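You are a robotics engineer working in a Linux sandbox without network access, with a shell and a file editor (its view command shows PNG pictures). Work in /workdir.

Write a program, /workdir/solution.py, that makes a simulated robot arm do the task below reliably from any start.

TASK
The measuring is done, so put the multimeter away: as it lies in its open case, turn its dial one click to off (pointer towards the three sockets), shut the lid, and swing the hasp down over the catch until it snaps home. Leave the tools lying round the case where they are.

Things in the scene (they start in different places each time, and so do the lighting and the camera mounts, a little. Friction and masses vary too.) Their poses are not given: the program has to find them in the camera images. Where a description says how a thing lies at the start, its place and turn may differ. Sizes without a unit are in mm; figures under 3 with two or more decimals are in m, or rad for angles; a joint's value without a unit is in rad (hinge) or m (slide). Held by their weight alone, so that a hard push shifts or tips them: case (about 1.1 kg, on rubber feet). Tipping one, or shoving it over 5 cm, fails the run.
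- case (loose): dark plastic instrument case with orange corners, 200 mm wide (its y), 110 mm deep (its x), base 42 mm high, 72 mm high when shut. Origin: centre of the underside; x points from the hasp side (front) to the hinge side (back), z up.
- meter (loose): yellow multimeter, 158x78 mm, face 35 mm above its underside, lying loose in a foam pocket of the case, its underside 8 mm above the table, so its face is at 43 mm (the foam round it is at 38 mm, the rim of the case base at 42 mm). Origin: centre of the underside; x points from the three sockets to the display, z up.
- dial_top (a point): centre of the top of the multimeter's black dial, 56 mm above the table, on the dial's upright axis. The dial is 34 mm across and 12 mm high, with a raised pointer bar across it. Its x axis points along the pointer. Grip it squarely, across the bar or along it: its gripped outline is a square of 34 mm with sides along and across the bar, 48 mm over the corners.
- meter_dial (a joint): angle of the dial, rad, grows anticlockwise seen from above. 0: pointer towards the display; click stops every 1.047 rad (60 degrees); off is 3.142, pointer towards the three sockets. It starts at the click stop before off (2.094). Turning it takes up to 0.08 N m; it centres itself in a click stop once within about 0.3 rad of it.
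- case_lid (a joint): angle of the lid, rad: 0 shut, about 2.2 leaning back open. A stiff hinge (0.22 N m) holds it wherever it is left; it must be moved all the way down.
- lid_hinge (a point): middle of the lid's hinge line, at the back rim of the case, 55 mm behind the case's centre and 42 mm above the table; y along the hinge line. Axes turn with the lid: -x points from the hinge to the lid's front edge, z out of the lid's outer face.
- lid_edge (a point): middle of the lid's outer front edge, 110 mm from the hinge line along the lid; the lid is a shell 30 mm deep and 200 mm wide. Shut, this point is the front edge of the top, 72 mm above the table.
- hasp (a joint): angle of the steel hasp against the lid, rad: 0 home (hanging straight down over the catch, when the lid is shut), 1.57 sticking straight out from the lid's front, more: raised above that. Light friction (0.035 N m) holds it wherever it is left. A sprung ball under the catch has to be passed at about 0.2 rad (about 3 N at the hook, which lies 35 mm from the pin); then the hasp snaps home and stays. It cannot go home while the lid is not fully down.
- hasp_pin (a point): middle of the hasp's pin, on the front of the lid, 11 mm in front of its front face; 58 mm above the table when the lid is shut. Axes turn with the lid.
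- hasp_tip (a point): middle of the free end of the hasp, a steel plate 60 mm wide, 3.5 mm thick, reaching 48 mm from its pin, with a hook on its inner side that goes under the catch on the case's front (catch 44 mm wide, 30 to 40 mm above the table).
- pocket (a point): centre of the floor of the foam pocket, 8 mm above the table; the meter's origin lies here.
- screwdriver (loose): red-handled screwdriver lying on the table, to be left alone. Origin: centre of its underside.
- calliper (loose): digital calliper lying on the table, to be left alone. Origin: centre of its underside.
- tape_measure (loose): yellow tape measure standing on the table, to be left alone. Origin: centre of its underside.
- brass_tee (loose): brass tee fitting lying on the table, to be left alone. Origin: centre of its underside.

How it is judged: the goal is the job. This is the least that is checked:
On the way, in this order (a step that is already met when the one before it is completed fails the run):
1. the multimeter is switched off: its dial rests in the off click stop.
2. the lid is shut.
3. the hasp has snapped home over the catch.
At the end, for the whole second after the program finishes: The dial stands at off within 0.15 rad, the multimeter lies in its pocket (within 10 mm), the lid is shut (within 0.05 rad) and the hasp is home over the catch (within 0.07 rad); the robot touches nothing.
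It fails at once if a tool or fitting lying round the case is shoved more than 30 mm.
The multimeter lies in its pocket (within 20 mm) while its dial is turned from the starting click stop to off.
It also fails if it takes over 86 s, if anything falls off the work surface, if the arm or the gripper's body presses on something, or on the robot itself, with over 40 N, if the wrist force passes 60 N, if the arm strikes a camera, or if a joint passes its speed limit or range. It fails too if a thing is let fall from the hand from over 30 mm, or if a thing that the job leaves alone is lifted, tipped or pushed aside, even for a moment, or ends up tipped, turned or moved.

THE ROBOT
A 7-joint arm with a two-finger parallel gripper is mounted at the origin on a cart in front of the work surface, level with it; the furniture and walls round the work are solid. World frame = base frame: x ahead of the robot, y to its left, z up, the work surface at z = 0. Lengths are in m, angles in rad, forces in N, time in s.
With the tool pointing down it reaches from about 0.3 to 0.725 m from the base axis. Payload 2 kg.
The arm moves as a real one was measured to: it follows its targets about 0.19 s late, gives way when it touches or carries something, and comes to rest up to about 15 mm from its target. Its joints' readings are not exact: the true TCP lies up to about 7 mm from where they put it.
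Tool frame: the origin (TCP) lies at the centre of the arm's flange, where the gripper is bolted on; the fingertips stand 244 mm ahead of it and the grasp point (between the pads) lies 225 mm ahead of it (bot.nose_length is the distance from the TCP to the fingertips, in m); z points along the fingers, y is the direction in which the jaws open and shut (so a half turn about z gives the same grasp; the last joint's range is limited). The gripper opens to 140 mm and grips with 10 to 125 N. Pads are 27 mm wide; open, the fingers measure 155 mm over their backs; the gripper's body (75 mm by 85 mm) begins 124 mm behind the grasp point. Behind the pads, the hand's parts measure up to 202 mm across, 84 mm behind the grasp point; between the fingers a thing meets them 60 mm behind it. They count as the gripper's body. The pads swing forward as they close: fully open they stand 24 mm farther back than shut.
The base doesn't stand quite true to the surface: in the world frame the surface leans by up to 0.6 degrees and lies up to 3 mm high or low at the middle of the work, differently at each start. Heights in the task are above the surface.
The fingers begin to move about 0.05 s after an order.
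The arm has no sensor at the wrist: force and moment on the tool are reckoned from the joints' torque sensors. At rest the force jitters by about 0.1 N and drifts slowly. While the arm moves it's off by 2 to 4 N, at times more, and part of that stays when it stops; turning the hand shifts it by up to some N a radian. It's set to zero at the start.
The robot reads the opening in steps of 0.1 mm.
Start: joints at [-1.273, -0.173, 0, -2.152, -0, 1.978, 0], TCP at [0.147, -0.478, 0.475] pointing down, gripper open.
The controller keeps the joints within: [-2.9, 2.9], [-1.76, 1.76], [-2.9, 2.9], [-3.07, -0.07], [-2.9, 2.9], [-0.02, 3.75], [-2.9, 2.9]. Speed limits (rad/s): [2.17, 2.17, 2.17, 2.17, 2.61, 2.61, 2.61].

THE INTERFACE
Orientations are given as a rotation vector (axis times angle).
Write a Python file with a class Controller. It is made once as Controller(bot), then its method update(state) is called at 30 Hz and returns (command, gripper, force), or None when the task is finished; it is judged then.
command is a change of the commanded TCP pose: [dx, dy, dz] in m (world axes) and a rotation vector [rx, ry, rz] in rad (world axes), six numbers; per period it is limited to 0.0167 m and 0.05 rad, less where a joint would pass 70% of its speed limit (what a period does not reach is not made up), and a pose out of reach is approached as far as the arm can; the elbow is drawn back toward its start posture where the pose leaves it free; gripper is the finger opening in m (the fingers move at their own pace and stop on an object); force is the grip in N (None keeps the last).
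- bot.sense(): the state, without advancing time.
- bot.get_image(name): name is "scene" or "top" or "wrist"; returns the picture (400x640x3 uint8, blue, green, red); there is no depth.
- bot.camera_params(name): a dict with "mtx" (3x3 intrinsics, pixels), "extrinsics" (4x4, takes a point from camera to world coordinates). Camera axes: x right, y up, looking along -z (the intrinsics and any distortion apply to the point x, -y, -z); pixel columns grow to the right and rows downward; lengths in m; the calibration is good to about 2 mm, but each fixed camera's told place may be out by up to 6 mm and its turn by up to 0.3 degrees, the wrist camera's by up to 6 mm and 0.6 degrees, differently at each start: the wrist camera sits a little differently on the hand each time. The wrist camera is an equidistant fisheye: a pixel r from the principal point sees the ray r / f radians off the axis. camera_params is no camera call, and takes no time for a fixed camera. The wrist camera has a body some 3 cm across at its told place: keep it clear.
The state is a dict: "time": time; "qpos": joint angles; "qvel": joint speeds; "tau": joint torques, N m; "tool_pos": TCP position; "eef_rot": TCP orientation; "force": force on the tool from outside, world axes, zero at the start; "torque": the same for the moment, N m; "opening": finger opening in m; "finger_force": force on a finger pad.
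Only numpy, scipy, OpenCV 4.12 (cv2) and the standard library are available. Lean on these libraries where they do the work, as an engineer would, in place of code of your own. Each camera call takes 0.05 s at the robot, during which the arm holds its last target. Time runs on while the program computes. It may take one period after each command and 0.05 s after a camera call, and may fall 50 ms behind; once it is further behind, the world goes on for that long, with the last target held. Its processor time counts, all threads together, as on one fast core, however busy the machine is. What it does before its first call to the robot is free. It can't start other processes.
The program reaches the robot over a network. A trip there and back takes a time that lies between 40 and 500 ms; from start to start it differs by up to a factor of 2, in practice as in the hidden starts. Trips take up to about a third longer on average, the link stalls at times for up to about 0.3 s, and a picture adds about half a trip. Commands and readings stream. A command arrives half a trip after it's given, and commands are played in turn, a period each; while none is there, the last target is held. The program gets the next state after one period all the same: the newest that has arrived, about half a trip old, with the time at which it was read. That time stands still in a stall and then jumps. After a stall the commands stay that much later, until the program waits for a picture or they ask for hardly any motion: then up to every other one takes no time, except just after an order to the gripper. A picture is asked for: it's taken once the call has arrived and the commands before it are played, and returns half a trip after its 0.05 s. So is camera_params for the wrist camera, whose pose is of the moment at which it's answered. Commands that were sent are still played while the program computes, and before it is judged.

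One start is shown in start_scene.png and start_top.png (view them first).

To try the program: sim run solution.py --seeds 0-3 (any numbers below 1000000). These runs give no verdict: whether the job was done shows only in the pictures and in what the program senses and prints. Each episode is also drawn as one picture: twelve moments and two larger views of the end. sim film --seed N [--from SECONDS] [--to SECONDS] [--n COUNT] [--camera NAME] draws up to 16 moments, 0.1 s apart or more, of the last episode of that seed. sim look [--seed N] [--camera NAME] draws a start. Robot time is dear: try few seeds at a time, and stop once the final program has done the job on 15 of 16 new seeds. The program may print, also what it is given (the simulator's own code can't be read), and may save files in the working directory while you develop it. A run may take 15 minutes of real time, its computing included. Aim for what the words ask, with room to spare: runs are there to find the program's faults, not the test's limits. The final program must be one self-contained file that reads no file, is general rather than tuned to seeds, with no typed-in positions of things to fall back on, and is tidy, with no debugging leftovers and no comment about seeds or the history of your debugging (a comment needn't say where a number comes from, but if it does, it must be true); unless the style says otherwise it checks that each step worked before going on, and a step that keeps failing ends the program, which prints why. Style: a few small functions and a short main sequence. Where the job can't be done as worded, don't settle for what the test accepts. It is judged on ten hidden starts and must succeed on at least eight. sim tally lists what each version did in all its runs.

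View /workdir/start_scene.png

View /workdir/start_top.png

```bash
cd /workdir; ls -la; sim --help; sim run --help; sim film --help; sim look --help; nproc; python3 -c "import cv2,scipy,numpy;print(cv2.__version__,scipy.__version__,numpy.__version__)"; pip list 2>/dev/null
```

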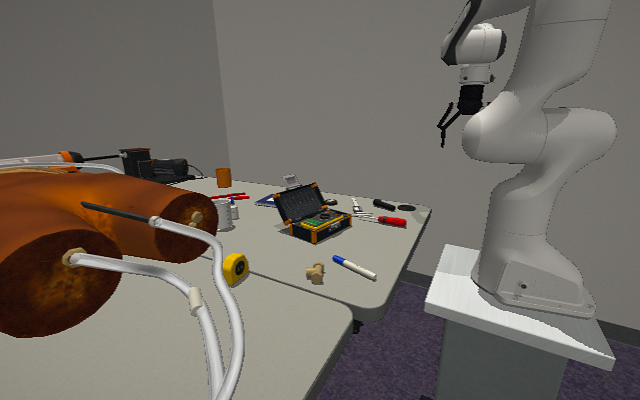

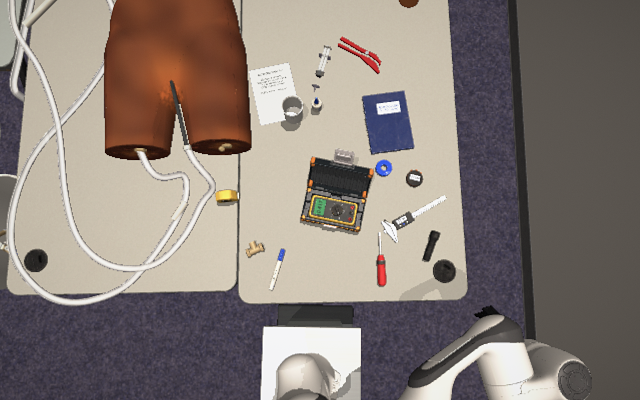

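```text
total 716
drwxr-xr-x  3 agent agent   4096 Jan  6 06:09 .
drwxr-xr-x 23 root  root    4096 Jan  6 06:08 ..
drwxr-xr-x  2 agent agent   4096 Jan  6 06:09 pics
-rw-r--r--  1 agent agent 358696 Jan  1  1970 start_scene.png
-rw-r--r--  1 agent agent 357645 Jan  1  1970 start_top.png
usage: sim [-h] {run,look,film,tally} ...

positional arguments:
  {run,look,film,tally}

options:
  -h, --help            show this help message and exit
usage: sim run [-h] [--seeds SEEDS] [--film] program

positional arguments:
  program

options:
  -h, --help     show this help message and exit
  --seeds SEEDS
  --film
usage: sim film [-h] [--seed SEED] [--from START] [--to STOP] [--n N]
                [--camera CAMERA]

options:
  -h, --help       show this help message and exit
  --seed SEED
  --from START
  --to STOP
  --n N
  --camera CAMERA
usage: sim look [-h] [--seed SEED] [--camera CAMERA]

options:
  -h, --help       show this help message and exit
  --seed SEED
  --camera CAMERA
4
4.12.0 1.16.1 2.3.5
```

```bash
cd /workdir; for s in 0 1 2 3 4 5 6 7; do sim look --seed $s --camera top; done; sim look --seed 0 --camera wrist; sim look --seed 0; ls pics
```

```text
picture: /workdir/pics/look_1.png
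picture: /workdir/pics/look_2.png
picture: /workdir/pics/look_3.png
picture: /workdir/pics/look_4.png
picture: /workdir/pics/look_5.png
picture: /workdir/pics/look_6.png
picture: /workdir/pics/look_7.png
picture: /workdir/pics/look_8.png
picture: /workdir/pics/look_9.png
picture: /workdir/pics/look_10.png
look_1.png
look_10.png
look_2.png
look_3.png
look_4.png
look_5.png
look_6.png
look_7.png
look_8.png
look_9.png
```

```bash
cd /workdir; python3 -c "
import cv2,numpy as np
ims=[cv2.imread(f'pics/look_{i}.png') for i in range(1,9)]
print(ims[0].shape)
ims=[cv2.resize(i[70:330,200:480],None,fx=1.8,fy=1.8,interpolation=cv2.INTER_CUBIC) for i in ims]
cv2.imwrite('m.png',np.vstack([np.hstack(ims[:4]),np.hstack(ims[4:])]))"
```

View /workdir/m.png

View /workdir/pics/look_9.png

```text
(400, 640, 3)
```

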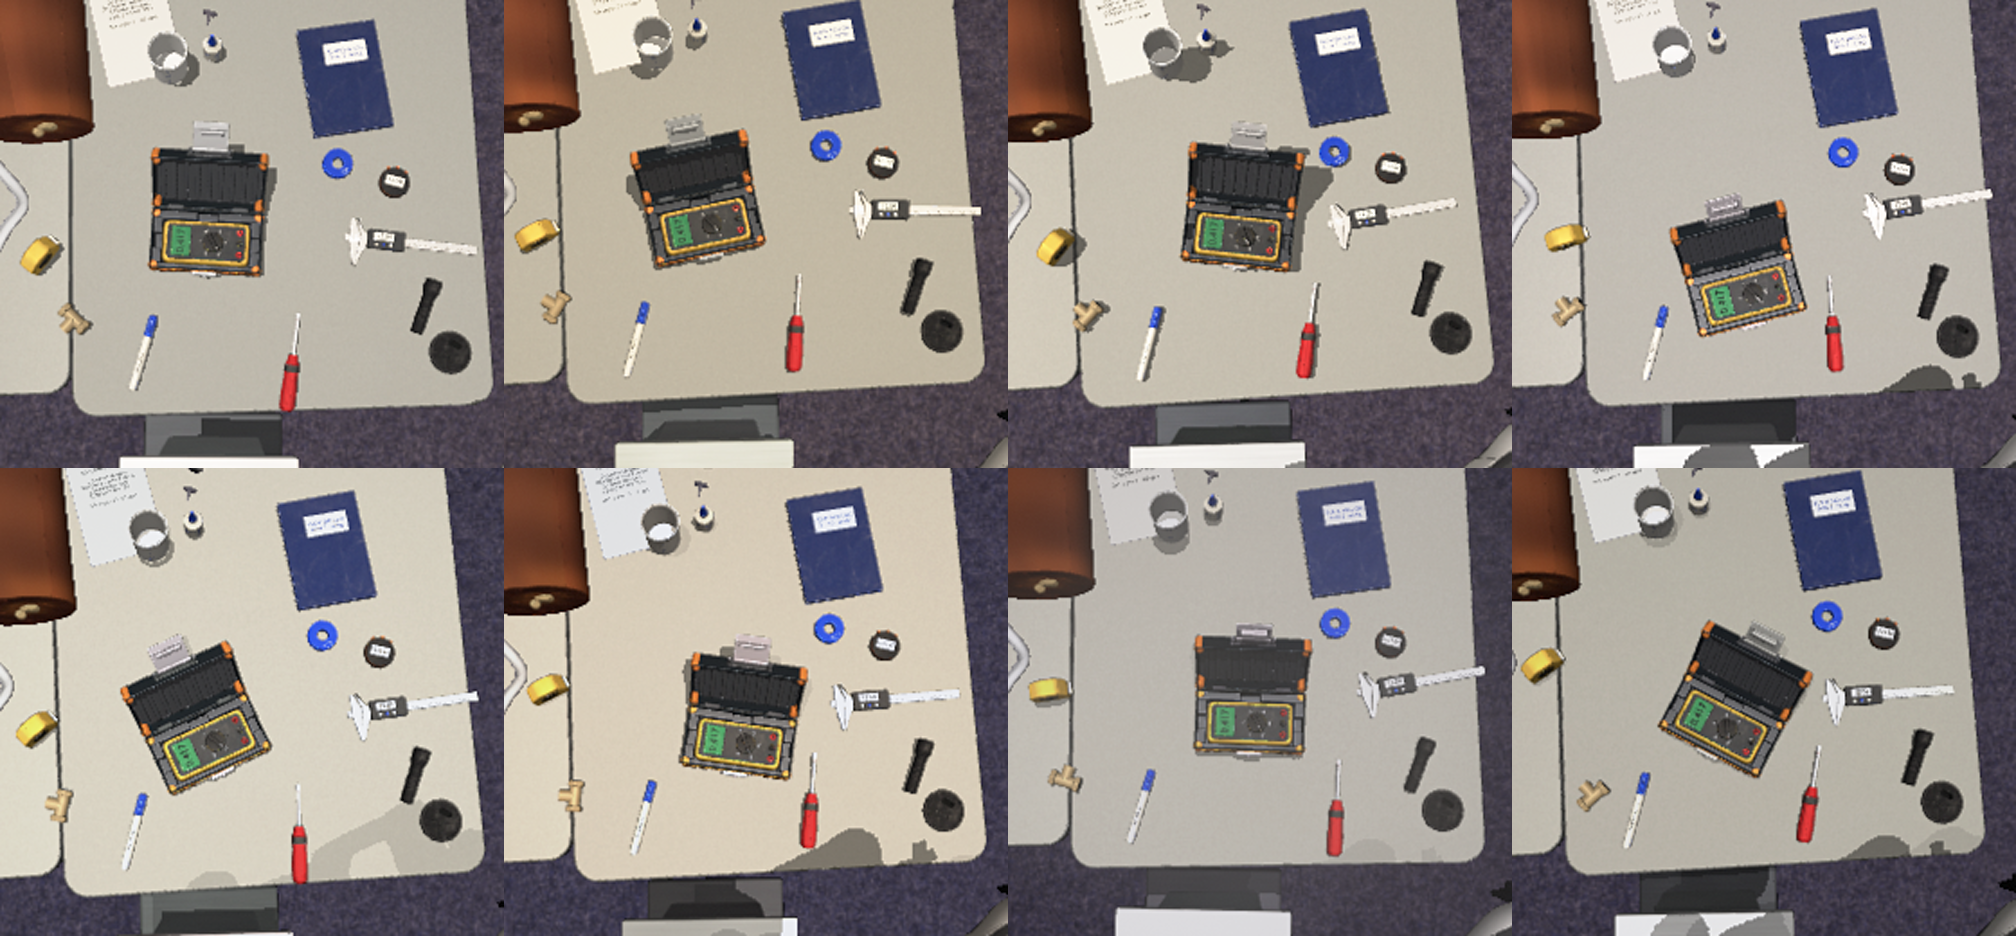

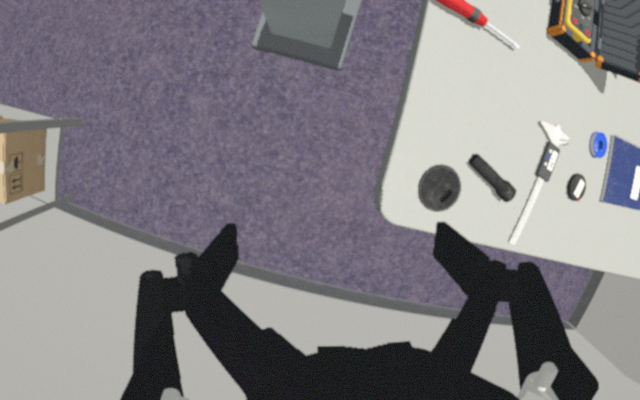

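```bash
cd /workdir; mkdir -p d; cat > p0.py <<'E'
import numpy as np, cv2, pickle
from scipy.spatial.transform import Rotation as R
np.set_printoptions(precision=4,suppress=True)
class Controller:
    def __init__(s,bot):
        s.bot=bot
    def update(s,st):
        print(st, s.bot.nose_length)
        T=np.eye(4);T[:3,:3]=R.from_rotvec(st['eef_rot']).as_matrix();T[:3,3]=st['tool_pos'];print(T)
        o={}
        for n in ['top','scene','wrist']:
            p=s.bot.camera_params(n);print(n,p,s.bot.sense()['time']);o[n]=(s.bot.get_image(n),p);print(s.bot.sense()['time'])
        print(np.linalg.inv(T)@p['extrinsics'])
        pickle.dump(o,open('d/p0.pkl','wb'))
        return None
E
sim run p0.py --seeds 0
```

```text
seed 0: ran (2.07 s)
  peaks (forces smoothed over 0.04 s; joint_speed as a share of its limit): {'wrist_N': 0.07, 'joint_speed': 0.0}
  printed:
    {'time': 0.0, 'qpos': array([-1.273 , -0.174 ,  0.0001, -2.1514, -0.    ,  1.9784,  0.    ]), 'qvel': array([-0.0015, -0.0009, -0.0011, -0.0001,  0.0007,  0.0017,  0.0003]), 'tau': array([ -0.1182, -25.1628,  -0.212 ,  23.8312,   0.6548,   2.5633,
             0.0723]), 'tool_pos': array([ 0.1468, -0.4779,  0.4755]), 'eef_rot': array([ 2.5261, -1.8668,  0.0012]), 'force': array([0., 0., 0.]), 'torque': array([-0.0019, -0.0012, -0.0029]), 'finger_force': 0.0, 'opening': 0.139955} 0.2439
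    [[ 0.2936 -0.9559  0.0003  0.1468]
     [-0.9559 -0.2936 -0.0009 -0.4779]
     [ 0.001   0.     -1.      0.4755]
     [ 0.      0.      0.      1.    ]]
    top {'mtx': array([[432.9711,   0.    , 324.2728],
           [  0.    , 432.9711, 200.7569],
           [  0.    ,   0.    ,   1.    ]]), 'extrinsics': array([[ 0.0026,  0.9912, -0.1321,  0.3614],
           [-1.    ,  0.0021, -0.0039, -0.0308],
           [-0.0035,  0.1321,  0.9912,  1.4339],
           [ 0.    ,  0.    ,  0.    ,  1.    ]])} 0.0
    0.1667
    scene {'mtx': array([[278.1689,   0.    , 321.2201],
           [  0.    , 278.1689, 195.5013],
           [  0.    ,   0.    ,   1.    ]]), 'extrinsics': array([[-0.878 ,  0.1037, -0.4672,  0.084 ],
           [-0.4778, -0.2451,  0.8436,  0.6983],
           [-0.0271,  0.9639,  0.2648,  0.3634],
           [ 0.    ,  0.    ,  0.    ,  1.    ]])} 0.1667
    0.375
    wrist {'mtx': array([[309.7069,   0.    , 316.5958],
           [  0.    , 309.7069, 195.2819],
           [  0.    ,   0.    ,   1.    ]]), 'extrinsics': array([[ 0.956 , -0.2856, -0.0672,  0.112 ],
           [ 0.2934,  0.9315,  0.2151, -0.4103],
           [ 0.0012, -0.2254,  0.9743,  0.4549],
           [ 0.    ,  0.    ,  0.    ,  1.    ]])} 0.5
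    0.7167
    [[ 0.0001 -0.9745 -0.2245 -0.0749]
     [-1.     -0.0004  0.0011  0.0134]
     [-0.0012  0.2245 -0.9745  0.0205]
     [ 0.      0.      0.      1.    ]]
1 run
```

```bash
cd /workdir; cat > t.py <<'E'
import cv2,numpy as np
for i in range(1,9):
    im=cv2.imread(f'pics/look_{i}.png');h=cv2.cvtColor(im,cv2.COLOR_BGR2HSV)
    g=cv2.inRange(h,(50,70,50),(85,255,255));n,l,s,c=cv2.connectedComponentsWithStats(g)
    print(i,[(s[k,4],c[k].round(),np.median(h[l==k],0)) for k in range(1,n) if s[k,4]>10])
    g=cv2.inRange(h,(19,110,80),(35,255,255));n,l,s,c=cv2.connectedComponentsWithStats(g)
    print('  ',[(s[k,4],c[k].round(),np.median(h[l==k],0)) for k in range(1,n) if s[k,4]>10])
E
python3 t.py
cat > p1.py <<'E'
import numpy as np, cv2, pickle
from scipy.spatial.transform import Rotation as R
np.set_printoptions(precision=4,suppress=True)
def down(yaw): return R.from_euler('z',yaw)*R.from_euler('x',np.pi)
def plane(p,uv,z):
    K=p['mtx'];E=p['extrinsics'];uv=np.atleast_2d(uv)
    d=np.c_[(uv[:,0]-K[0,2])/K[0,0],-(uv[:,1]-K[1,2])/K[1,1],-np.ones(len(uv))]@E[:3,:3].T
    return E[:3,3]+d*((z-E[2,3])/d[:,2:])
class Controller:
    def __init__(s,bot):
        s.bot=bot;s.g=s.main();s.op=.14;s.log=[];s.shots=[]
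    def update(s,st):
        s.st=st
        c=next(s.g,None)
        s.log.append((st,s.p.copy(),s.r.as_rotvec()))
        if c is None:
            pickle.dump((s.log,s.shots),open('d/p1.pkl','wb'));return None
        return c,s.op,20
    def move(s,p,r,T):
        p0,r0=s.p.copy(),s.r;w=(r*r0.inv()).as_rotvec();n=int(T*30);a0=0
        for i in range(1,n+1):
            a=.5-.5*np.cos(np.pi*i/n)
            s.p=p0+(p-p0)*a;s.r=R.from_rotvec(w*a)*r0
            yield np.r_[(p-p0),w]*(a-a0);a0=a
    def wait(s,T):
        for i in range(int(T*30)): yield np.zeros(6)
    def shot(s,n='wrist'):
        im=s.bot.get_image(n);p=s.bot.camera_params(n);st=s.bot.sense();s.shots.append((n,im,p,st))
        print(n,st['time'],(st['tool_pos']-s.p)*1e3,(R.from_rotvec(st['eef_rot'])*s.r.inv()).as_rotvec(),st['force'])
        return im,p
    def main(s):
        s.p=s.st['tool_pos'].copy();s.r=R.from_rotvec(s.st['eef_rot'])
        im,p=s.shot('top');s.shot('scene')
        h=cv2.cvtColor(im,cv2.COLOR_BGR2HSV)
        g=np.median(plane(p,cv2.findNonZero(cv2.inRange(h,(50,70,50),(85,255,255)))[:,0],.043),0)
        y=plane(p,cv2.findNonZero(cv2.inRange(h,(20,110,80),(35,255,255)))[:,0],.043)
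        y=y[np.linalg.norm(y-g,axis=1)<.14]
        c=np.r_[cv2.minAreaRect(y[:,:2].astype('f'))[0],0]
        yaw=np.arctan2(*(g-c)[1::-1])-np.pi/2;print(c,yaw)
        yield from s.move(c+[0,0,.46],down(yaw),3);yield from s.wait(1);s.shot()
        s.op=.06
        yield from s.move(c+[0,0,.36],down(yaw),1.5);yield from s.wait(1);s.shot()
        yield from s.move(c+[0,0,.36],down(yaw-1.05),1.5);yield from s.wait(1);s.shot()
        s.op=.034
        yield from s.move(c+[0,0,.36],down(yaw+1.57),2.5);yield from s.wait(1);s.shot();s.shot('scene')
        s.op=0
        yield from s.move(c+[0,0,.335],down(yaw),2);yield from s.wait(1);s.shot();s.shot('scene')
        for d in ([.015,0,0],[-.015,0,0],[0,0,0],[0,.015,0],[0,-.015,0],[0,0,0],[0,0,.02],[0,0,0]):
            yield from s.move(c+[0,0,.335]+d,down(yaw),1.5);yield from s.wait(.7)
        for s.op in (.1,.14):
            yield from s.move(c+[0,0,.36],down(yaw),1.5);s.shot();s.shot('scene')
E
sim run p1.py --seeds 0
```

```text
1 [(np.int32(171), array([300., 203.]), array([ 68., 116., 147.]))]
   [(np.int32(310), array([313., 206.]), array([ 20., 161., 194.])), (np.int32(237), array([221., 211.]), array([ 21., 158., 229.]))]
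2 [(np.int32(173), array([298., 198.]), array([ 67., 117., 144.]))]
   [(np.int32(322), array([311., 197.]), array([ 20. , 164. , 192.5])), (np.int32(238), array([217., 200.]), array([ 20. , 162. , 216.5]))]
3 [(np.int32(164), array([314., 199.]), array([ 68. , 117. , 144.5]))]
   [(np.int32(305), array([326., 202.]), array([ 20., 164., 195.])), (np.int32(218), array([225., 206.]), array([ 22. , 158. , 238.5]))]
4 [(np.int32(169), array([316., 237.]), array([ 69., 118., 165.]))]
   [(np.int32(221), array([229., 201.]), array([ 21., 158., 225.])), (np.int32(282), array([329., 235.]), array([ 20. , 157.5, 208. ]))]
5 [(np.int32(171), array([303., 229.]), array([ 68., 121., 168.]))]
   [(np.int32(293), array([315., 225.]), array([ 23., 158., 208.])), (np.int32(225), array([219., 214.]), array([ 23., 153., 235.])), (np.int32(14), array([297., 248.]), array([ 20. , 151.5, 152. ]))]
6 [(np.int32(164), array([316., 220.]), array([ 67. , 117.5, 166.5]))]
   [(np.int32(217), array([223., 192.]), array([ 21., 158., 230.])), (np.int32(273), array([329., 224.]), array([ 22., 160., 198.]))]
7 [(np.int32(152), array([320., 210.]), array([ 68., 103., 152.]))]
   [(np.int32(199), array([222., 192.]), array([ 21., 140., 215.])), (np.int32(240), array([333., 213.]), array([ 22. , 142.5, 182. ]))]
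8 [(np.int32(170), array([303., 206.]), array([ 69., 121., 145.]))]
   [(np.int32(213), array([215., 178.]), array([ 21., 162., 214.])), (np.int32(292), array([315., 214.]), array([ 21., 163., 178.]))]
seed 0: ran (41.29 s, 0.05 s of it while the program computed)
  peaks (forces smoothed over 0.04 s; joint_speed as a share of its limit): {'wrist_N': 0.76, 'joint_speed': 0.57}
  printed:
    top 0.1667 [-0.0118 -0.0088 -0.0056] [ 0. -0. -0.] [ 0.1399 -0.0461  0.1439]
    scene 0.375 [ 0.0014 -0.0021 -0.0049] [-0.  0.  0.] [-0.0643 -0.3599  0.233 ]
    [0.5338 0.0085 0.    ] -0.12136595447847909
    wrist 4.75 [-5.9481 -0.3614 -2.3882] [0.0181 0.0018 0.0093] [-6.2193 -1.7402 -0.9817]
    wrist 7.6083 [ 0.4664 -0.6876  0.897 ] [0.019  0.0147 0.0076] [-5.8698 -0.7184 -0.4275]
    wrist 10.5 [ 0.4813 -0.8381  0.7345] [0.0155 0.0149 0.0095] [-1.1255 -0.7968 -0.194 ]
    wrist 14.375 [0.5734 1.2345 0.8375] [ 0.0146  0.0145 -0.087 ] [-6.9383 -8.769  -0.5496]
    scene 14.5917 [0.5693 1.2451 0.8282] [ 0.0146  0.0146 -0.087 ] [-6.8472 -8.6733 -0.9056]
    wrist 17.9333 [ 0.6248 -0.7776  2.1024] [ 0.0118  0.0144 -0.0554] [-5.2118 -2.6126 -0.1349]
    scene 18.1333 [ 0.6226 -0.7813  2.0913] [ 0.0118  0.0144 -0.0554] [-5.2263 -2.5804 -0.0402]
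    wrist 37.6083 [ 0.7917 -1.7601 -7.7034] [ 0.0132 -0.0061 -0.0659] [-4.8458 -3.2523 -0.3071]
    scene 37.825 [ 0.7707 -1.7539 -7.721 ] [ 0.0132 -0.0059 -0.0658] [-4.8062 -3.2045 -0.3758]
    wrist 39.6583 [ 0.7643 -1.7595 -7.7124] [ 0.0132 -0.0058 -0.0659] [-4.4052 -2.9677  0.1334]
    scene 39.875 [ 0.7698 -1.7676 -7.7064] [ 0.0132 -0.0059 -0.0659] [-4.4121 -2.8593  0.1516]
seed 0 drawn, picture: /workdir/pics/film_2_0.png
1 run
```

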